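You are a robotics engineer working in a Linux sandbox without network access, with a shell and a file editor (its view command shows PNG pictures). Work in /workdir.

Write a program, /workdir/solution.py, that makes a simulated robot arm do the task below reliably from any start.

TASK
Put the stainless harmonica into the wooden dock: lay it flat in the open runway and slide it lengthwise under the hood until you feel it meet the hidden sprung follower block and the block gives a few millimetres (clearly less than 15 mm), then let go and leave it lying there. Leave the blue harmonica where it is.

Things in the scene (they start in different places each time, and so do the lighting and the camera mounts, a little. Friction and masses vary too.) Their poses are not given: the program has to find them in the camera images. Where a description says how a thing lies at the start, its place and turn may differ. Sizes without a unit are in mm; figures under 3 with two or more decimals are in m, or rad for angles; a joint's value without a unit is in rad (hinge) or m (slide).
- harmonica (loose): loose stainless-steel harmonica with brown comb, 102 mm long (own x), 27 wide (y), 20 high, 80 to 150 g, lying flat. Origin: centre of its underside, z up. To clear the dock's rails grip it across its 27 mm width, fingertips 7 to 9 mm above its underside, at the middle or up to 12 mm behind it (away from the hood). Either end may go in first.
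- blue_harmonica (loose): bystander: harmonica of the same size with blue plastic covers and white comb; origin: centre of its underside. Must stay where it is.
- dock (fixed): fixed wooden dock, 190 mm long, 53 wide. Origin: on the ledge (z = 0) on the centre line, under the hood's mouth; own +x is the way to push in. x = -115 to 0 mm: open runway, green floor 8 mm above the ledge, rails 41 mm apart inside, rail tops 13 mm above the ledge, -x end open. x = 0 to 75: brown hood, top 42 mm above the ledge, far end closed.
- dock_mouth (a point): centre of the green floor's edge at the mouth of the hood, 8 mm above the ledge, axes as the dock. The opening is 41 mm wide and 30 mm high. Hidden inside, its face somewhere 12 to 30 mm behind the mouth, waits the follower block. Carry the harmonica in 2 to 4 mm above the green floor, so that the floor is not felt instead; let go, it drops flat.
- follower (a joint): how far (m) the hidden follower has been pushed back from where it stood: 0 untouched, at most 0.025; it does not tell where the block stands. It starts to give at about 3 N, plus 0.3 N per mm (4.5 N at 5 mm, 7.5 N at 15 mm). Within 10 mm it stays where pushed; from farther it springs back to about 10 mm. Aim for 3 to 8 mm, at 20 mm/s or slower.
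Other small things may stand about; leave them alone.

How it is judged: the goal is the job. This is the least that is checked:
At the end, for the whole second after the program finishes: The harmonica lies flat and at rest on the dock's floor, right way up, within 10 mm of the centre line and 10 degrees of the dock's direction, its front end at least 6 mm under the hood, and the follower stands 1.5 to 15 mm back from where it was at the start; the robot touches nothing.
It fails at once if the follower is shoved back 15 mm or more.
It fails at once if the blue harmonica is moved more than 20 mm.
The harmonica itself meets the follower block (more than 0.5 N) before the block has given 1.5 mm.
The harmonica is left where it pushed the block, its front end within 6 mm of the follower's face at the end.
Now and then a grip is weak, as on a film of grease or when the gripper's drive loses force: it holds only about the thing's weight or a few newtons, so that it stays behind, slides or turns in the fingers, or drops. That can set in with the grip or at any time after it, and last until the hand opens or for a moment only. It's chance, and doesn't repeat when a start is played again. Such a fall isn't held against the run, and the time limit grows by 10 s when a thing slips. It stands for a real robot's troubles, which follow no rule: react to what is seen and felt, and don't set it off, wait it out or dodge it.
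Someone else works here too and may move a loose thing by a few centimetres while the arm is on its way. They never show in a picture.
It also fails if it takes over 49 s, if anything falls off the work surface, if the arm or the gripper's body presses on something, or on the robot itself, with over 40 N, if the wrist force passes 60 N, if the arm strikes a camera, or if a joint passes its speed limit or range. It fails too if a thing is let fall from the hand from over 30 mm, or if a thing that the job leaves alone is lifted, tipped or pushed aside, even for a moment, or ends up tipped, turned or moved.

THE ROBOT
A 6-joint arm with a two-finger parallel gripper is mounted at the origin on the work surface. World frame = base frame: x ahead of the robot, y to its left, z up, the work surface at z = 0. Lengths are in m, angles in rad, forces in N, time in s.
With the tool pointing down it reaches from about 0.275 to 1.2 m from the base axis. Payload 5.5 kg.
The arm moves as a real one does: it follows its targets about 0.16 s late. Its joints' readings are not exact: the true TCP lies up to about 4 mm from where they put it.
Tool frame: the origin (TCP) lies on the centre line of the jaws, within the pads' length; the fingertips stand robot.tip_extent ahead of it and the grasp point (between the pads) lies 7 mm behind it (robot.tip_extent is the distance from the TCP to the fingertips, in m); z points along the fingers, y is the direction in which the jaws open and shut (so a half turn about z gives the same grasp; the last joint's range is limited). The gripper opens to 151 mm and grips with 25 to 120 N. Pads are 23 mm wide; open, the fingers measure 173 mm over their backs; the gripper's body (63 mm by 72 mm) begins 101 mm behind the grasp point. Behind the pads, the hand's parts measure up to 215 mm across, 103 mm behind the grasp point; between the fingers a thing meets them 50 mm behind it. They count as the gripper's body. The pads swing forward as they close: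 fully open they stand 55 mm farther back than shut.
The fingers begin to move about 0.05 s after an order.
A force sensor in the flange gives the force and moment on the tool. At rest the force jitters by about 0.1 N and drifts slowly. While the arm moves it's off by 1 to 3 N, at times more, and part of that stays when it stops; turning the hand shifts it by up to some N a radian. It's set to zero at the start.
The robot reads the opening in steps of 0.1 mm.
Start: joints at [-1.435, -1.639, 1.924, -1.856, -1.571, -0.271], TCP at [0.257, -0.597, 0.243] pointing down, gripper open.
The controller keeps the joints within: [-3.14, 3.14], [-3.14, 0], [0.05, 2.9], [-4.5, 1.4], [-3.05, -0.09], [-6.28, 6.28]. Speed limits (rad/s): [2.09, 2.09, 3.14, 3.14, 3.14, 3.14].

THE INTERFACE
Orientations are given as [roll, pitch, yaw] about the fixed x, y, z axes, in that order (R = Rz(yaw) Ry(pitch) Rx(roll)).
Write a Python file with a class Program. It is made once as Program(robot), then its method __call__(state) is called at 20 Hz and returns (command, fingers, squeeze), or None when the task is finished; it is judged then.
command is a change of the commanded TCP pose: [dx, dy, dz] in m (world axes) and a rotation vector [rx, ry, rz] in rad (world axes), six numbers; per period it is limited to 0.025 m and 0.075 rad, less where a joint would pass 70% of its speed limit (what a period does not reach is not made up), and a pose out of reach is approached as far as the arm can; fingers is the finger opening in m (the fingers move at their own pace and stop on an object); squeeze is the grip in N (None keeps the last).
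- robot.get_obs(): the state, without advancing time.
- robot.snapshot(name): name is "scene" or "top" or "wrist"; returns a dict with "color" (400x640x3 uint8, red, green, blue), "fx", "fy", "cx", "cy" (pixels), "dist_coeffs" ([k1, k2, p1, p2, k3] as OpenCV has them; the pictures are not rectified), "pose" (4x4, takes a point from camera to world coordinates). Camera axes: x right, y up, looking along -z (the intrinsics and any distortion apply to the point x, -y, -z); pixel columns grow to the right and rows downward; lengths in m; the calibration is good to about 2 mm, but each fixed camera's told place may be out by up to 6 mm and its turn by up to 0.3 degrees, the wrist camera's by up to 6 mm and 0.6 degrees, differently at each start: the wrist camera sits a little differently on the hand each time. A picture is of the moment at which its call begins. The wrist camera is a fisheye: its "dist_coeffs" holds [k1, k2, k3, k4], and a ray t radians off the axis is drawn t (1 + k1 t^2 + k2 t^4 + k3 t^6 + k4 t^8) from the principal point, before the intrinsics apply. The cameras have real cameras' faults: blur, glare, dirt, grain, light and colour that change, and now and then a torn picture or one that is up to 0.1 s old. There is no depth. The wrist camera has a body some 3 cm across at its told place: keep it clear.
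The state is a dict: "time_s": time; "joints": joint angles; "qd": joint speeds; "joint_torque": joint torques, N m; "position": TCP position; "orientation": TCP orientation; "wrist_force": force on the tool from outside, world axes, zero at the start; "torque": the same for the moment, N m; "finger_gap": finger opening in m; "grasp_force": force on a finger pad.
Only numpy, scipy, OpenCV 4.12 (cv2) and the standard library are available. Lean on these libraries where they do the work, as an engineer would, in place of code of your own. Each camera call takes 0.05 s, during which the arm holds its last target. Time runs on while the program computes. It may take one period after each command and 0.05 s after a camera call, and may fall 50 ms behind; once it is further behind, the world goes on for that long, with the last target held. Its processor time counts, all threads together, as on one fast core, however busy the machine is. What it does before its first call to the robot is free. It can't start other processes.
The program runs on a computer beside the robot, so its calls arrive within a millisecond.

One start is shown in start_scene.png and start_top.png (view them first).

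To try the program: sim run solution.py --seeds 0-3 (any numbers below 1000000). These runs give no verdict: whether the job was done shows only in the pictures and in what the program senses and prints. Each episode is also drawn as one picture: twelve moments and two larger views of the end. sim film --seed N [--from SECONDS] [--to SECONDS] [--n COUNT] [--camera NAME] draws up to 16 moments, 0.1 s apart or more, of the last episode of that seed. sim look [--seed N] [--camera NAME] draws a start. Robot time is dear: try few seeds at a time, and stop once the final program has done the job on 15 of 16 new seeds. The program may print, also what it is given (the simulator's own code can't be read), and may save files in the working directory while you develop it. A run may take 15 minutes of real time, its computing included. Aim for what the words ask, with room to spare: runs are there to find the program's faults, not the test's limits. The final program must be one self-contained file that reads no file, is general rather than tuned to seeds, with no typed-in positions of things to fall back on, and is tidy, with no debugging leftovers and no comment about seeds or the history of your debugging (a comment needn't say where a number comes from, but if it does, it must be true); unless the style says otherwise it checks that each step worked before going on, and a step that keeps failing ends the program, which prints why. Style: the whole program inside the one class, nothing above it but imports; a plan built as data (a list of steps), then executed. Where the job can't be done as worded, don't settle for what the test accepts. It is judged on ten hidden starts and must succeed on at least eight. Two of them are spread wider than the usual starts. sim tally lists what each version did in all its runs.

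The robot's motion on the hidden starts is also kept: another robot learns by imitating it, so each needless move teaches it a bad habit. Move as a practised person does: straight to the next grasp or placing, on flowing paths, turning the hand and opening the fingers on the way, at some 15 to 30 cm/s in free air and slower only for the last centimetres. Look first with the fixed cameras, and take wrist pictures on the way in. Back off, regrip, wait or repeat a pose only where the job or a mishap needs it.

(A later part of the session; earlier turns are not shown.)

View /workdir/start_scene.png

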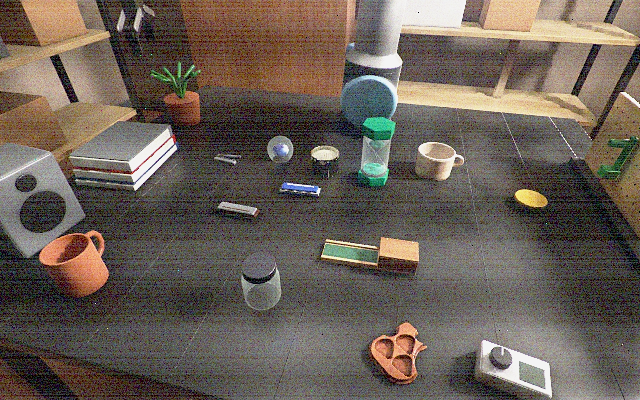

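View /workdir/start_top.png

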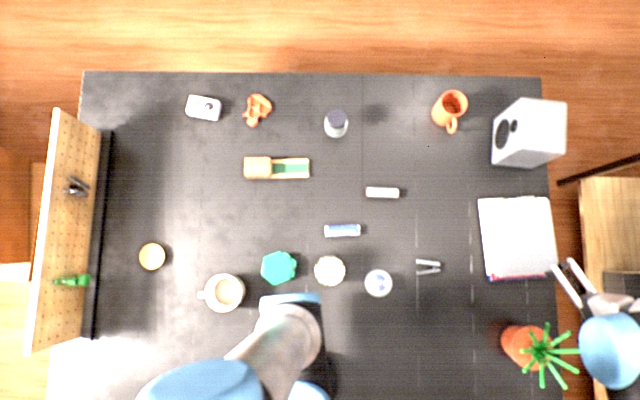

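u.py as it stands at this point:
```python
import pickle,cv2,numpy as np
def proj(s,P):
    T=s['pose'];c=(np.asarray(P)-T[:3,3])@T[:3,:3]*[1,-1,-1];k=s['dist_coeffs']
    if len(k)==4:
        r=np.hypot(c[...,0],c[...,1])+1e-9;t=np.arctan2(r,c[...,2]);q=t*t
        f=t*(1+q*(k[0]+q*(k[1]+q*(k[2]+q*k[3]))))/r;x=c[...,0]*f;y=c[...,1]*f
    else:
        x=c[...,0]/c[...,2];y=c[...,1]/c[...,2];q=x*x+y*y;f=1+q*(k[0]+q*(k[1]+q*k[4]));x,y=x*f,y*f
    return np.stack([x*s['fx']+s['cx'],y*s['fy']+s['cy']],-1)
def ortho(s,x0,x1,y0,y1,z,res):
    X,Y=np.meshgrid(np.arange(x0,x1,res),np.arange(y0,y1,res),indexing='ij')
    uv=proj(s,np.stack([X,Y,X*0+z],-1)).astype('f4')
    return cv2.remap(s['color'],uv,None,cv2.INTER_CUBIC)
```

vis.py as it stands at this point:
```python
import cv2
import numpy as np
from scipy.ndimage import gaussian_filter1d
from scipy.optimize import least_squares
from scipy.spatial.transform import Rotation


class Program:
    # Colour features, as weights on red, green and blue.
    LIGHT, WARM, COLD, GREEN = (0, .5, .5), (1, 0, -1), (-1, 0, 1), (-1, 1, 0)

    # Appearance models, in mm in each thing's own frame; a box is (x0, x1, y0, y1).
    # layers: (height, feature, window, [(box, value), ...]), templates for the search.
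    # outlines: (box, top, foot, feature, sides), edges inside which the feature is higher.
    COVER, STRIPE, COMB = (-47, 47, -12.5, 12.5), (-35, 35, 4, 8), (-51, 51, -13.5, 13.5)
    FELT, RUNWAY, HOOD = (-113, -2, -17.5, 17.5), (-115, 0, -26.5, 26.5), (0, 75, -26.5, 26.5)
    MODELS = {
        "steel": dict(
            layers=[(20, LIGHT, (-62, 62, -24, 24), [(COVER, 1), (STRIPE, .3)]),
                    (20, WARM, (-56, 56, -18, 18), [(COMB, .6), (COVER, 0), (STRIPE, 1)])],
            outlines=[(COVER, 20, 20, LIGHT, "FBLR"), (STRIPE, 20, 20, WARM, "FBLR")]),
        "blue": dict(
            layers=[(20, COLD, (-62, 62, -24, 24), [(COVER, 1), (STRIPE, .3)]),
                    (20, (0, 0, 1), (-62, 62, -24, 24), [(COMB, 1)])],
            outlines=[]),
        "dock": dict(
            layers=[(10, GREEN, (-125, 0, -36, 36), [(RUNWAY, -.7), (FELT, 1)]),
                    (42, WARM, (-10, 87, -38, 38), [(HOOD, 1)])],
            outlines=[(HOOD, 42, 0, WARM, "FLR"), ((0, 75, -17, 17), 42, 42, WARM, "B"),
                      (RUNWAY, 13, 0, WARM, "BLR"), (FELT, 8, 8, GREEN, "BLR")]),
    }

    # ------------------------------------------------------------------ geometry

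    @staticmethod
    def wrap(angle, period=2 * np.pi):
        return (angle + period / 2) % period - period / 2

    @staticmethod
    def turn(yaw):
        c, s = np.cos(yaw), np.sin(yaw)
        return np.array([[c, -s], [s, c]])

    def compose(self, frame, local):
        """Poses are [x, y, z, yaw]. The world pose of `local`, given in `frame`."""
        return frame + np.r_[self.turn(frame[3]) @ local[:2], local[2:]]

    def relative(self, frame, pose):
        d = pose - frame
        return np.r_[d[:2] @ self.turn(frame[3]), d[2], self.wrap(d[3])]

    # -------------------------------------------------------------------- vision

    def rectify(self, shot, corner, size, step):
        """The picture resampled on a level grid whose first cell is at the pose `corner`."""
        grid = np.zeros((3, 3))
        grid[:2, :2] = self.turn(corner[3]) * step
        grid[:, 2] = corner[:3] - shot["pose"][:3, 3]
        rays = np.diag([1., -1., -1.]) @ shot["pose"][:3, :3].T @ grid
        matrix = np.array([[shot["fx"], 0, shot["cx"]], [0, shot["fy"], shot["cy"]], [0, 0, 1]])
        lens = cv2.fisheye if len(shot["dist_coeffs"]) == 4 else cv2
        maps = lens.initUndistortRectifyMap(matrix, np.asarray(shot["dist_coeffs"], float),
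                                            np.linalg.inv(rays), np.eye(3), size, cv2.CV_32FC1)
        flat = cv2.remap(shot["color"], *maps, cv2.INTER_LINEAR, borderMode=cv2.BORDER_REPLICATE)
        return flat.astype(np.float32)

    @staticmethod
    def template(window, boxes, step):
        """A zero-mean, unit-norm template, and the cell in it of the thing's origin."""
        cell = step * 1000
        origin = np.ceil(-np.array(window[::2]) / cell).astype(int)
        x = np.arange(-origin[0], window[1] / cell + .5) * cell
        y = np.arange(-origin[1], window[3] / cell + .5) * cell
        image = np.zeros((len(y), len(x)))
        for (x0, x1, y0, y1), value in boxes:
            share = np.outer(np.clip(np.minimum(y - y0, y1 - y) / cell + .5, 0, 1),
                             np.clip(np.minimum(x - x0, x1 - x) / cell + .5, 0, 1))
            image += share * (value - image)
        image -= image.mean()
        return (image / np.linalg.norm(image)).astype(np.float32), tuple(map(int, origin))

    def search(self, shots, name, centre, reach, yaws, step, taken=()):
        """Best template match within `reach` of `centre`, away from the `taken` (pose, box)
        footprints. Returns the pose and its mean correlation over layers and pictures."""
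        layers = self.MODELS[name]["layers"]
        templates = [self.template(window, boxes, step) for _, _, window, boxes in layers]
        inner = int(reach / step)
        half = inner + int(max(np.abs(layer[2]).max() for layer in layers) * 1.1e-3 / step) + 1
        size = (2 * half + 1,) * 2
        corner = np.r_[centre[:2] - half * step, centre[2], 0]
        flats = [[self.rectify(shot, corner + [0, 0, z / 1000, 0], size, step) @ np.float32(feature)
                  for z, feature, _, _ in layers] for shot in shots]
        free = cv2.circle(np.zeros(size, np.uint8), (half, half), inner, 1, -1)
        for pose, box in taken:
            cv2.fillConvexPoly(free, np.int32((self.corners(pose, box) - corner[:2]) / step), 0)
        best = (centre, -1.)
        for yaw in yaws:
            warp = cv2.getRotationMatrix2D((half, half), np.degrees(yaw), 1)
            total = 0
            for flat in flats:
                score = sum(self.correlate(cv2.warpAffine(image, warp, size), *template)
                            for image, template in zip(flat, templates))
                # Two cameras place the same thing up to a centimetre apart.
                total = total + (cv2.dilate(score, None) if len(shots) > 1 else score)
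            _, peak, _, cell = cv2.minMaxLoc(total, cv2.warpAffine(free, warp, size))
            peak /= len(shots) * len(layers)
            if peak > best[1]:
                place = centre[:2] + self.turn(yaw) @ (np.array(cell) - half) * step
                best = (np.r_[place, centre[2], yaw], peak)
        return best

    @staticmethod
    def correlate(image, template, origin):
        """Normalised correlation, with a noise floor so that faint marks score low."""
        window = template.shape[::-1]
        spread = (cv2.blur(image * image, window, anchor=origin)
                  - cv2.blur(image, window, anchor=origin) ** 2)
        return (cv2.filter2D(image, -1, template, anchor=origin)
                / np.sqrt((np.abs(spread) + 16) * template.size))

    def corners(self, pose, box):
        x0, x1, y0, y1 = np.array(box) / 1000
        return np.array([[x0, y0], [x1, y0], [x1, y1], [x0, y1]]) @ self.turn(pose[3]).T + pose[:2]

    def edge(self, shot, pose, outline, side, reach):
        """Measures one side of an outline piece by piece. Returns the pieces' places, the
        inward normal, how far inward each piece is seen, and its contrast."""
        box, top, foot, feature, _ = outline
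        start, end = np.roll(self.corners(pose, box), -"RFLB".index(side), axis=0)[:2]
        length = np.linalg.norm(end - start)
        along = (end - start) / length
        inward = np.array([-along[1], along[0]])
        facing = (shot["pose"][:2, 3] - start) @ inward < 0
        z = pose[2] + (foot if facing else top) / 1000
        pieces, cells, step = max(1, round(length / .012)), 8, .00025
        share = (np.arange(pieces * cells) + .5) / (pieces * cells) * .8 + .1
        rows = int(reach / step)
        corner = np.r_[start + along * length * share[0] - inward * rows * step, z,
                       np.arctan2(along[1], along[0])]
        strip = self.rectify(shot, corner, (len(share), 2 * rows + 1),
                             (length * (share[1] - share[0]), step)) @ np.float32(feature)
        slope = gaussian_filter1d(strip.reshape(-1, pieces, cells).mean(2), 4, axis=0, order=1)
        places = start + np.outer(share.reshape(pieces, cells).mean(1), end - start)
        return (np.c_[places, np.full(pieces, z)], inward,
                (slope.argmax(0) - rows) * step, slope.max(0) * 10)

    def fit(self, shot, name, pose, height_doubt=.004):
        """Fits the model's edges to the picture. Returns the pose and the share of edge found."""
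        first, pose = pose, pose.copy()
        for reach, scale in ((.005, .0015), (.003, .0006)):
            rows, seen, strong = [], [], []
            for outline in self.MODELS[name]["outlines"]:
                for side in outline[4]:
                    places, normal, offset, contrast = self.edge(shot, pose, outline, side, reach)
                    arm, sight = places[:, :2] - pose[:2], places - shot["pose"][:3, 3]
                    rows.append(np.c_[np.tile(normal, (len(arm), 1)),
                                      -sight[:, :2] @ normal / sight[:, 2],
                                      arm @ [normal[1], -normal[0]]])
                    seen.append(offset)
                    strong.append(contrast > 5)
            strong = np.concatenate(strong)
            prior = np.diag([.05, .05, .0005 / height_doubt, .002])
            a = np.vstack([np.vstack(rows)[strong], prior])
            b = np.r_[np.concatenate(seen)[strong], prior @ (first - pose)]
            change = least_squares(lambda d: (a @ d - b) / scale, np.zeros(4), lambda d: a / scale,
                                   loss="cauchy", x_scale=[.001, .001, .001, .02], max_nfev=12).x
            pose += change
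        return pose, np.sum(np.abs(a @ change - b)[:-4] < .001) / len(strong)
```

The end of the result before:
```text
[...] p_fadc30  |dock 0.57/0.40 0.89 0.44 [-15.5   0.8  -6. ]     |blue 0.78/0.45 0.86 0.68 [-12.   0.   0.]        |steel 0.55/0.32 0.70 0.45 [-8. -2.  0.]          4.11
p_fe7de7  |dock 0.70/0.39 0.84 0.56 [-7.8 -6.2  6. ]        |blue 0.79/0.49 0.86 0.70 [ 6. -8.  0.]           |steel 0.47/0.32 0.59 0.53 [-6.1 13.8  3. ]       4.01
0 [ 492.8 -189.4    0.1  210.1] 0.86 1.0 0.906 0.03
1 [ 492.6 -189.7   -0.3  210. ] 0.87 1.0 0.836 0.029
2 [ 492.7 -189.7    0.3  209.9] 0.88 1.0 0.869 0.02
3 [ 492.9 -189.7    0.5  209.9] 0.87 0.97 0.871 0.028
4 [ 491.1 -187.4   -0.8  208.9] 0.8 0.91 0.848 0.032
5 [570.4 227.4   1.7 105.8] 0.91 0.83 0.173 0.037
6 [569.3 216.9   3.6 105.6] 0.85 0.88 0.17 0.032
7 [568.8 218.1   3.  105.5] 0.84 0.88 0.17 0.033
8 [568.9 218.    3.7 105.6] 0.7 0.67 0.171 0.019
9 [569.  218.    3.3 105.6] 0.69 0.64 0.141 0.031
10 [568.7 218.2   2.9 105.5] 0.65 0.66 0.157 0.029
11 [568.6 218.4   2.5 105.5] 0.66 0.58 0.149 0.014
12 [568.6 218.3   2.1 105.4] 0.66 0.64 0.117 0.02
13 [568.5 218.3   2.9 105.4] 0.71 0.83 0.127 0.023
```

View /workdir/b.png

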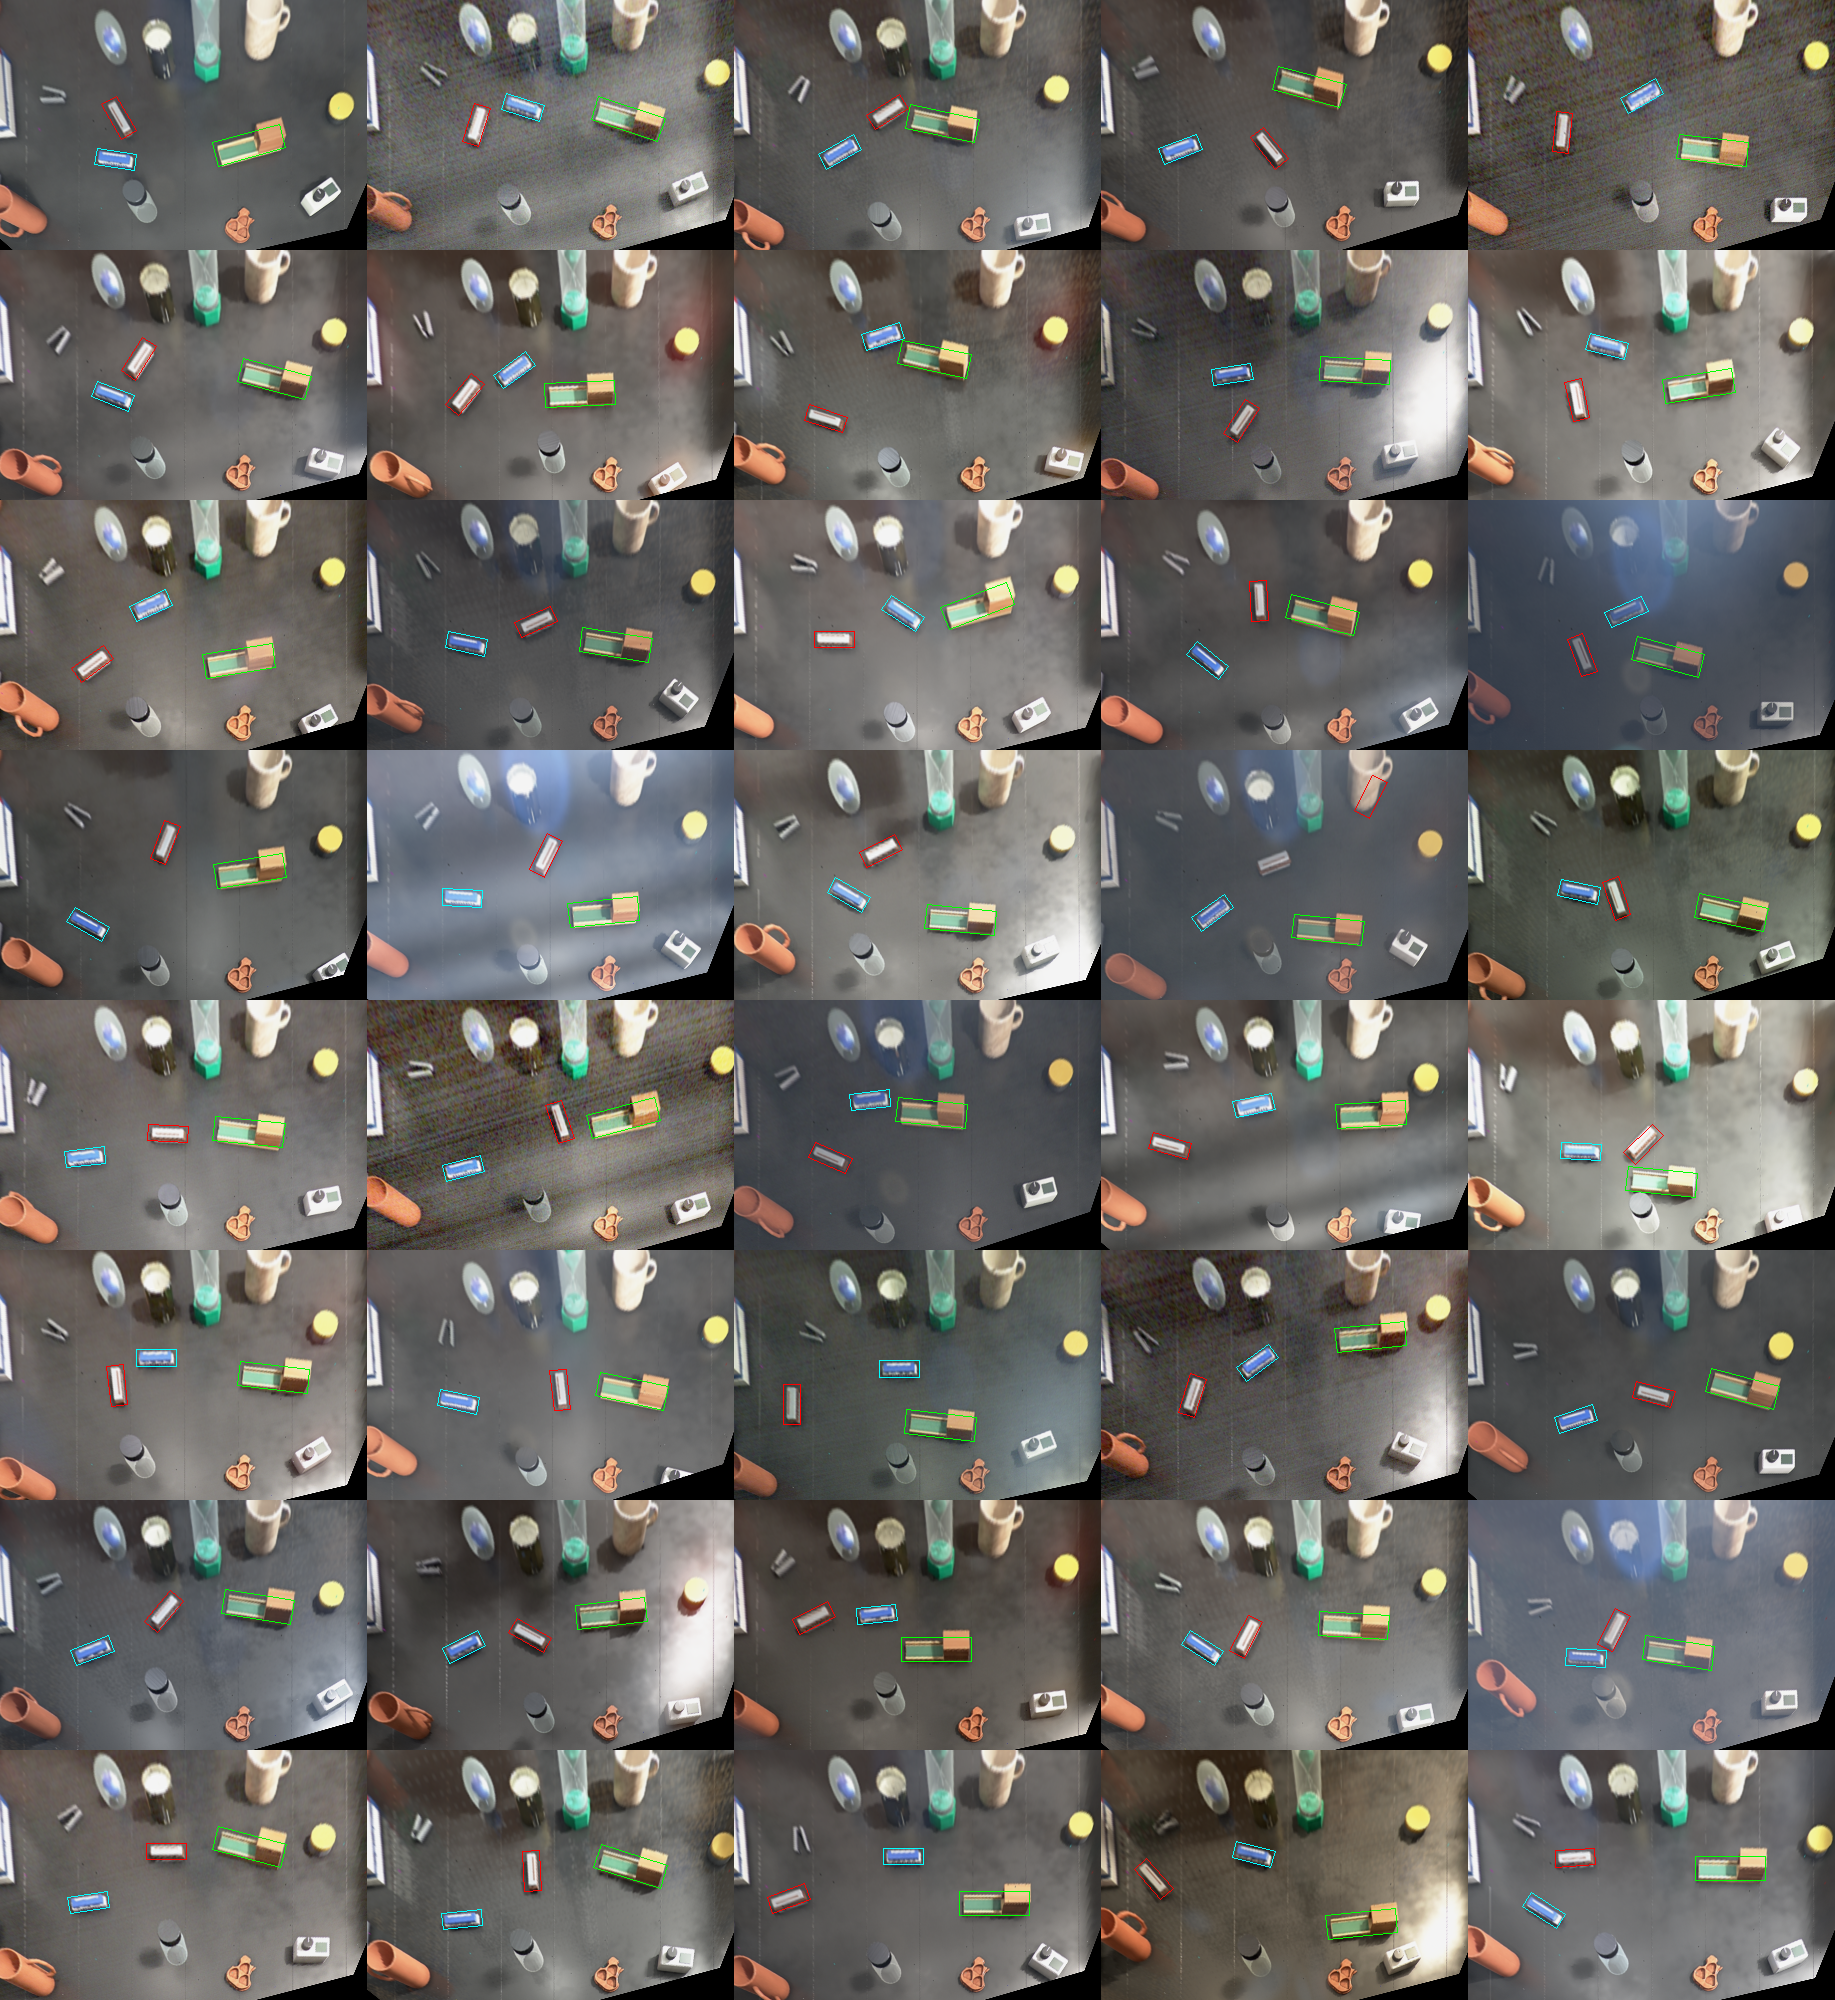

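```bash
cd /workdir; python3 - <<'E'
s=open('vis.py').read()
a=s.index("    @staticmethod\n    def template");b=s.index("    def corners")
s=s[:a]+'''    def search(self, shots, name, centre, reach, yaws, step, taken=()):
        """Best template match within `reach` of `centre`, at `yaws` or their half turns, outside
        the `taken` (pose, box) footprints. Returns the pose and its mean correlation."""
        layers = self.MODELS[name]["layers"]
        inner = int(reach / step)
        half = inner + int(max(np.abs(layer[2]).max() for layer in layers) * 1.1e-3 / step) + 2
        size, middle = (2 * half + 1,) * 2, slice(half - inner, half + inner + 1)
        corner = np.r_[centre[:2] - half * step, centre[2], 0]
        flats = [[self.rectify(shot, corner + [0, 0, z / 1000, 0], size, step) @ np.float32(feature)
                  for z, feature, _, _ in layers] for shot in shots]
        free = cv2.circle(np.zeros(size, np.uint8), (half, half), inner, 1, -1)
        for pose, box in taken:
            cv2.fillConvexPoly(free, np.int32((self.corners(pose, box) - corner[:2]) / step), 0)
        kernels = [self.kernel(window, boxes, step) for _, _, window, boxes in layers]
        best = (centre, -1.)
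        for yaw in yaws:
            warp = cv2.getRotationMatrix2D((half, half), np.degrees(yaw), 1)
            allowed = cv2.warpAffine(free, warp, size, flags=cv2.INTER_NEAREST)[middle, middle]
            scores = [sum(self.correlate(cv2.warpAffine(image, warp, size), kernel, middle)
                          for image, kernel in zip(flat, kernels)) for flat in flats]
            for flip in (0, 1):
                # Two cameras place the same thing up to a centimetre apart.
                total = sum(cv2.dilate(s[flip], None) if len(shots) > 1 else s[flip] for s in scores)
                _, peak, _, cell = cv2.minMaxLoc(total, allowed)
                peak /= len(shots) * len(layers)
                if peak > best[1]:
                    place = centre[:2] + self.turn(yaw) @ (np.array(cell) - inner) * step
                    best = (np.r_[place, centre[2], yaw + flip * np.pi], peak)
        return best

    @staticmethod
    def kernel(window, boxes, step):
        """A zero-mean, unit-norm template as weighted boxes of cells, the window first."""
        cells = np.rint(np.array([window] + [b for b, _ in boxes]) / step / 1000 + .5).astype(int)
        weights = np.array([0.] + [weight for _, weight in boxes])
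        image = np.zeros((cells[0, 3] - cells[0, 2], cells[0, 1] - cells[0, 0]))
        for (x0, x1, y0, y1), weight in zip(cells - cells[0, [0, 0, 2, 2]], weights):
            image[y0:y1, x0:x1] += weight
        weights[0] = -image.mean()
        return cells.tolist(), (weights / image.std() / image.size).tolist(), image.size

    @staticmethod
    def correlate(image, kernel, middle):
        """Normalised correlation with the kernel and with its half turn, by integral images.
        A noise floor makes faint marks score low."""
        cells, weights, area = kernel
        sums, squares = cv2.integral2(image, sdepth=cv2.CV_64F)
        a, b = middle.start, middle.stop

        def box(table, x0, x1, y0, y1):
            rows = table[a + y1:b + y1] - table[a + y0:b + y0]
            return (rows[:, a + x1:b + x1] - rows[:, a + x0:b + x0]).astype(np.float32)

        scores = []
        for boxes in (cells, [(1 - x1, 1 - x0, 1 - y1, 1 - y0) for x0, x1, y0, y1 in cells]):
            parts = [box(sums, *cell) for cell in boxes]
            spread = box(squares, *boxes[0]) / area - (parts[0] / area) ** 2
            scores.append(sum(w * part for w, part in zip(weights, parts)) / np.sqrt(spread + 16))
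        return np.array(scores)

'''+s[b:]
a=s.index("    MODELS = {");b=s.index("    # ------------------------------------------------------------------ geometry")
s=s[:a]+'''    MODELS = {
        "bar": dict(layers=[(18, LIGHT, (-66, 66, -30, 30), [(COMB, 1)])]),
        "blue": dict(layers=[(18, COLD, (-66, 66, -30, 30), [(COMB, 1)])]),
        "steel": dict(
            layers=[(20, LIGHT, (-62, 62, -24, 24), [(COVER, 1), (STRIPE, -.7)]),
                    (20, WARM, (-56, 56, -18, 18), [(COMB, .6), (COVER, -.6), (STRIPE, 1)])],
            outlines=[(COVER, 20, 20, LIGHT, "FBLR"), (STRIPE, 20, 20, WARM, "FBLR")]),
        "dock": dict(
            layers=[(10, GREEN, (-125, 0, -36, 36), [(RUNWAY, -.7), (FELT, 1.7)]),
                    (42, WARM, (-10, 87, -38, 38), [(HOOD, 1)])],
            outlines=[(HOOD, 42, 0, WARM, "FLR"), ((0, 75, -17, 17), 42, 42, WARM, "B"),
                      (RUNWAY, 13, 0, WARM, "BLR"), (FELT, 8, 8, GREEN, "BLR")]),
    }

'''+s[b:]
open('vis.py','w').write(s)
E
cat > t.py <<'E'
from u import *
import glob,time
from vis import Program
cv2.setNumThreads(1)
p=Program();np.set_printoptions(precision=0,suppress=True,linewidth=200)
for f in sorted(glob.glob('d/p*.pk')):
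    d=pickle.load(open(f,'rb'));sh=[d[n][0] for n in('scene','top')]
    sh=[dict(s,color=cv2.GaussianBlur(s['color'],(0,0),.7)) for s in sh]
    T=0;taken=[];out=f[2:10].ljust(9)
    for n,box in(('dock',(-125,85,-36,36)),('blue',(-60,60,-25,25)),('bar',(-60,60,-25,25))):
        t=time.process_time()
        q,s=p.search(sh,n,np.array([.55,0,0,0]),.45,np.arange(12)*np.pi/12,.006,taken);T+=time.process_time()-t
        taken.append((q,box))
        q2,s2=p.search(sh,n,np.array([.55,0,0,0]),.45,np.arange(12)*np.pi/12,.006,taken)
        R=[p.search([a],n.replace('bar','steel'),q,.02,q[3]+np.radians(np.arange(-12,13,4)),.002) for a in sh]
        R2=[p.search([a],n.replace('bar','steel'),q2,.02,q2[3]+np.radians(np.arange(-12,13,4)),.002) for a in sh]
        out+=f' |{n} {s:.2f}/{s2:.2f} {R[0][1]:.2f} {R[1][1]:.2f} / {R2[0][1]:.2f} {R2[1][1]:.2f} {q[:2]*1e3}'.ljust(52)
    print(out,round(T,2))
np.set_printoptions(precision=1)
L,P=pickle.load(open('d/w0.pk','rb'))
for i,(st,w,_) in enumerate(P):
    t=time.process_time()
    if i<5:
        q,s=p.search([w],'steel',np.array([.5,-.19,0,0]),.06,np.arange(18)*np.pi/18,.002);t1=time.process_time();q,g=p.fit(w,'steel',q)
    else:
        q,s=p.search([w],'dock',np.array([.574,.225,0,0]),.02,1.8+np.arange(-2,3)*.05,.002);t1=time.process_time();q,g=p.fit(w,'dock',q)
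    print(i,q*[1e3,1e3,1e3,57.3],round(s,2),round(g,2),round(t1-t,3),round(time.process_time()-t1,3))
E
OPENBLAS_NUM_THREADS=1 python3 t.py
```

```text
p0.pk     |dock 0.60/0.35 0.79 0.56 / 0.37 0.34 [577. 225.]   |blue 0.72/0.49 0.81 0.69 / 0.42 0.49 [ 631. -208.] |bar 0.91/0.56 0.68 0.53 / 0.32 0.36 [ 494. -192.]  0.46
p1.pk     |dock 0.71/0.39 0.82 0.62 / 0.40 0.42 [516. 245.]   |blue 0.70/0.57 0.82 0.75 / 0.70 0.52 [483. -88.]   |bar 0.88/0.61 0.54 0.48 / 0.37 0.32 [ 530. -212.]  0.32
p10.pk    |dock 0.57/0.37 0.83 0.42 / 0.37 0.35 [530.  86.]   |blue 0.74/0.58 0.81 0.72 / 0.70 0.49 [ 615. -233.] |bar 0.87/0.62 0.62 0.45 / 0.34 0.32 [491. -90.]    0.35
p11.pk    |dock 0.60/0.36 0.80 0.46 / 0.42 0.43 [415.  98.]   |blue 0.67/0.53 0.82 0.52 / 0.39 0.60 [ 600. -303.] |bar 0.76/0.58 0.68 0.42 / 0.45 0.27 [588. -47.]    0.21
p2.pk     |dock 0.61/0.35 0.80 0.72 / 0.40 0.34 [604. 198.]   |blue 0.68/0.55 0.78 0.64 / 0.69 0.50 [447. -25.]   |bar 0.84/0.52 0.54 0.53 / 0.34 0.30 [ 538. -270.]  0.33
p3.pk     |dock 0.56/0.39 0.86 0.40 / 0.38 0.37 [545. 281.]   |blue 0.76/0.63 0.83 0.78 / 0.72 0.54 [ 590. -222.] |bar 0.85/0.59 0.52 0.45 / 0.28 0.28 [ 483. -128.]  0.22
p4.pk     |dock 0.69/0.42 0.82 0.64 / 0.43 0.39 [586. 102.]   |blue 0.76/0.61 0.78 0.75 / 0.72 0.53 [ 516. -110.] |bar 0.83/0.63 0.58 0.45 / 0.40 0.30 [ 588. -258.]  0.37
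p5.pk     |dock 0.71/0.38 0.77 0.62 / 0.38 0.37 [487.  67.]   |blue 0.77/0.61 0.80 0.74 / 0.72 0.57 [ 418. -110.] |bar 0.88/0.58 0.65 0.54 / 0.31 0.33 [ 660. -284.]  0.27
p6.pk     |dock 0.65/0.37 0.88 0.57 / 0.37 0.35 [514. 228.]   |blue 0.75/0.56 0.82 0.77 / 0.62 0.46 [ 531. -160.] |bar 0.88/0.56 0.65 0.49 / 0.38 0.27 [ 666. -123.]  0.29
p7.pk     |dock 0.58/0.43 0.68 0.56 / 0.43 0.38 [546. 154.]   |blue 0.78/0.62 0.82 0.77 / 0.72 0.52 [ 437. -144.] |bar 0.88/0.66 0.57 0.50 / 0.30 0.29 [ 593. -231.]  0.25
p8.pk     |dock 0.69/0.41 0.79 0.78 / 0.42 0.45 [631. 183.]   |blue 0.77/0.59 0.80 0.77 / 0.70 0.52 [475. -99.]   |bar 0.83/0.56 0.62 0.57 / 0.34 0.29 [ 652. -273.]  0.31
p9.pk     |dock 0.65/0.34 0.88 0.56 / 0.38 0.37 [599. 204.]   |blue 0.79/0.58 0.84 0.79 / 0.72 0.50 [ 585. -264.] |bar 0.88/0.62 0.65 0.41 / 0.28 0.30 [526. -42.]    0.2
p_014580  |dock 0.68/0.44 0.66 0.85 / 0.41 0.49 [469. 208.]   |blue 0.80/0.61 0.81 0.81 / 0.72 0.52 [493. -50.]   |bar 0.90/0.68 0.58 0.60 / 0.33 0.42 [ 574. -252.]  0.32
p_0340d5  |dock 0.51/0.33 0.81 0.32 / 0.30 0.34 [491. 128.]   |blue 0.78/0.51 0.86 0.79 / 0.72 0.30 [ 626. -246.] |bar 0.85/0.54 0.64 0.40 / 0.27 0.27 [448. -78.]    0.21
p_1b4ff8  |dock 0.63/0.34 0.84 0.54 / 0.40 0.32 [630.  66.]   |blue 0.66/0.57 0.68 0.75 / 0.64 0.52 [496. -77.]   |bar 0.84/0.61 0.66 0.43 / 0.39 0.32 [ 617. -206.]  0.32
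p_285a08  |dock 0.62/0.36 0.83 0.77 / 0.30 0.39 [500. 210.]   |blue 0.77/0.51 0.84 0.69 / 0.18 0.83 [ 664. -294.] |bar 0.83/0.57 0.53 0.58 / 0.33 0.35 [424. -53.]    0.24
p_293a0b  |dock 0.55/0.39 0.78 0.47 / 0.40 0.47 [646. 174.]   |blue 0.68/0.57 0.74 0.75 / 0.67 0.52 [ 602. -269.] |bar 0.87/0.54 0.51 0.45 / 0.36 0.20 [474. -12.]    0.4
p_2ca80f  |dock 0.64/0.36 0.85 0.57 / 0.33 0.36 [652. 144.]   |blue 0.78/0.59 0.83 0.79 / 0.68 0.52 [ 580. -211.] |bar 0.88/0.57 0.59 0.45 / 0.35 0.22 [ 451. -105.]  0.24
p_32bce5  |dock 0.55/0.39 0.85 0.47 / 0.33 0.41 [682. 144.]   |blue 0.71/0.57 0.80 0.71 / 0.67 0.51 [ 639. -226.] |bar 0.83/0.56 0.55 0.44 / 0.34 0.27 [479. -38.]    0.35
p_3f6732  |dock 0.73/0.38 0.87 0.62 / 0.39 0.42 [649. 253.]   |blue 0.78/0.61 0.84 0.78 / 0.70 0.53 [ 575. -230.] |bar 0.86/0.68 0.70 0.54 / 0.37 0.34 [ 593. -113.]  0.21
p_436f98  |dock 0.63/0.39 0.73 0.81 / 0.35 0.41 [562. 208.]   |blue 0.74/0.59 0.80 0.76 / 0.70 0.51 [ 631. -301.] |bar 0.87/0.55 0.58 0.52 / 0.32 0.28 [556. -48.]    0.32
p_4e3111  |dock 0.62/0.40 0.74 0.52 / 0.41 0.37 [499. 235.]   |blue 0.75/0.62 0.78 0.73 / 0.71 0.54 [ 659. -269.] |bar 0.86/0.57 0.60 0.51 / 0.33 0.29 [506.  25.]    0.21
p_6058b4  |dock 0.71/0.40 0.80 0.79 / 0.38 0.42 [484.  60.]   |blue 0.73/0.60 0.82 0.76 / 0.68 0.52 [ 452. -144.] |bar 0.83/0.57 0.63 0.61 / 0.34 0.28 [ 617. -267.]  0.34
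p_791f3e  |dock 0.66/0.43 0.78 0.70 / 0.44 0.38 [484. 276.]   |blue 0.76/0.60 0.78 0.75 / 0.71 0.52 [464. -97.]   |bar 0.90/0.57 0.60 0.60 / 0.24 0.40 [ 586. -351.]  0.32
p_7a32d4  |dock 0.53/0.38 0.54 0.64 / 0.37 0.38 [694.  42.]   |blue 0.75/0.59 0.81 0.79 / 0.68 0.51 [ 610. -216.] |bar 0.89/0.58 0.47 0.41 / 0.33 0.28 [575. -34.]    0.41
p_7f55e7  |dock 0.66/0.34 0.76 0.81 / 0.43 0.36 [538. 294.]   |blue 0.81/0.58 0.83 0.84 / 0.71 0.50 [478. -78.]   |bar 0.85/0.67 0.62 0.63 / 0.41 0.44 [ 556. -192.]  0.27
p_7f9ad5  |dock 0.61/0.35 0.79 0.63 / 0.37 0.37 [576. 260.]   |blue 0.74/0.60 0.81 0.74 / 0.70 0.51 [ 609. -289.] |bar 0.80/0.56 0.64 0.41 / 0.26 0.28 [562.  24.]    0.36
p_8db231  |dock 0.59/0.37 0.87 0.55 / 0.41 0.45 [670.  84.]   |blue 0.68/0.56 0.83 0.62 / 0.69 0.44 [514. -60.]   |bar 0.85/0.65 0.57 0.50 / 0.43 0.38 [ 604. -384.]  0.27
p_92f63c  |dock 0.50/0.42 0.81 0.34 / 0.42 0.44 [418. 270.]   |blue 0.81/0.57 0.83 0.80 / 0.36 0.81 [493. -81.]   |bar 0.87/0.54 0.56 0.41 / 0.38 0.24 [ 589. -271.]  0.38
p_b8acfa  |dock 0.79/0.40 0.86 0.74 / 0.43 0.38 [571. 286.]   |blue 0.77/0.60 0.81 0.75 / 0.67 0.52 [ 662. -231.] |bar 0.89/0.53 0.65 0.61 / 0.26 0.27 [588.   2.]    0.29
p_c08b6d  |dock 0.71/0.43 0.85 0.86 / 0.47 0.42 [483. 235.]   |blue 0.80/0.58 0.83 0.84 / 0.69 0.47 [ 613. -281.] |bar 0.85/0.54 0.57 0.61 / 0.33 0.27 [486. -55.]    0.33
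p_dde319  |dock 0.66/0.39 0.84 0.56 / 0.38 0.39 [496. 198.]   |blue 0.78/0.56 0.83 0.76 / 0.63 0.46 [ 598. -263.] |bar 0.89/0.61 0.64 0.54 / 0.35 0.31 [559. -68.]    0.34
p_f051ac  |dock 0.70/0.40 0.88 0.59 / 0.42 0.36 [598.  72.]   |blue 0.71/0.60 0.84 0.77 / 0.44 0.72 [ 496. -126.] |bar 0.88/0.53 0.60 0.52 / 0.39 0.28 [ 510. -314.]  0.42
p_f227e8  |dock 0.62/0.37 0.80 0.53 / 0.32 0.41 [526. 222.]   |blue 0.74/0.59 0.83 0.76 / 0.72 0.52 [ 593. -261.] |bar 0.86/0.59 0.54 0.49 / 0.33 0.31 [ 559. -116.]  0.28
p_f5198a  |dock 0.56/0.40 0.86 0.52 / 0.46 0.43 [613.  95.]   |blue 0.74/0.58 0.77 0.79 / 0.31 0.82 [ 622. -204.] |bar 0.87/0.67 0.52 0.53 / 0.32 0.28 [ 538. -104.]  0.4
p_f71b45  |dock 0.75/0.36 0.82 0.65 / 0.40 0.39 [452. 213.]   |blue 0.75/0.61 0.83 0.75 / 0.72 0.54 [ 615. -287.] |bar 0.88/0.66 0.60 0.60 / 0.36 0.37 [460. -48.]    0.28
p_f7a742  |dock 0.51/0.33 0.83 0.27 / 0.35 0.30 [506. 254.]   |blue 0.73/0.54 0.83 0.72 / 0.48 0.48 [ 664. -276.] |bar 0.85/0.57 0.66 0.40 / 0.32 0.30 [502. -60.]    0.37
p_f9be49  |dock 0.72/0.41 0.88 0.58 / 0.44 0.40 [604. 246.]   |blue 0.77/0.59 0.83 0.79 / 0.72 0.47 [472. -48.]   |bar 0.88/0.57 0.59 0.63 / 0.34 0.23 [ 597. -385.]  0.29
p_fadc30  |dock 0.56/0.40 0.87 0.43 / 0.42 0.36 [676. 246.]   |blue 0.78/0.54 0.84 0.78 / 0.67 0.46 [ 467. -102.] |bar 0.88/0.55 0.69 0.44 / 0.37 0.27 [ 537. -403.]  0.35
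p_fe7de7  |dock 0.65/0.35 0.83 0.57 / 0.34 0.37 [514. 252.]   |blue 0.76/0.58 0.84 0.78 / 0.71 0.54 [ 638. -328.] |bar 0.89/0.56 0.58 0.50 / 0.28 0.26 [ 478. -228.]  0.26
0 [ 492.8 -189.4    0.1  210.1] 0.82 1.0 0.055 0.031
1 [ 492.6 -189.7   -0.3  210. ] 0.81 1.0 0.046 0.024
2 [ 492.7 -189.7    0.3  209.9] 0.81 1.0 0.042 0.02
3 [ 492.9 -189.7    0.5  209.9] 0.8 0.97 0.044 0.027
4 [ 491.1 -187.4   -0.8  208.9] 0.79 0.91 0.04 0.026
5 [570.4 227.4   1.7 105.8] 0.89 0.83 0.02 0.034
6 [569.3 216.9   3.6 105.6] 0.83 0.89 0.016 0.027
7 [568.8 218.1   3.  105.5] 0.83 0.88 0.016 0.028
8 [568.9 218.    3.8 105.6] 0.69 0.67 0.016 0.031
9 [569.  218.    3.3 105.6] 0.68 0.64 0.015 0.03
10 [568.7 218.2   2.9 105.5] 0.63 0.66 0.017 0.029
11 [568.6 218.4   2.5 105.5] 0.63 0.58 0.015 0.026
12 [568.6 218.3   2.1 105.4] 0.63 0.64 0.014 0.024
13 [568.5 218.3   2.9 105.4] 0.69 0.83 0.018 0.024
```

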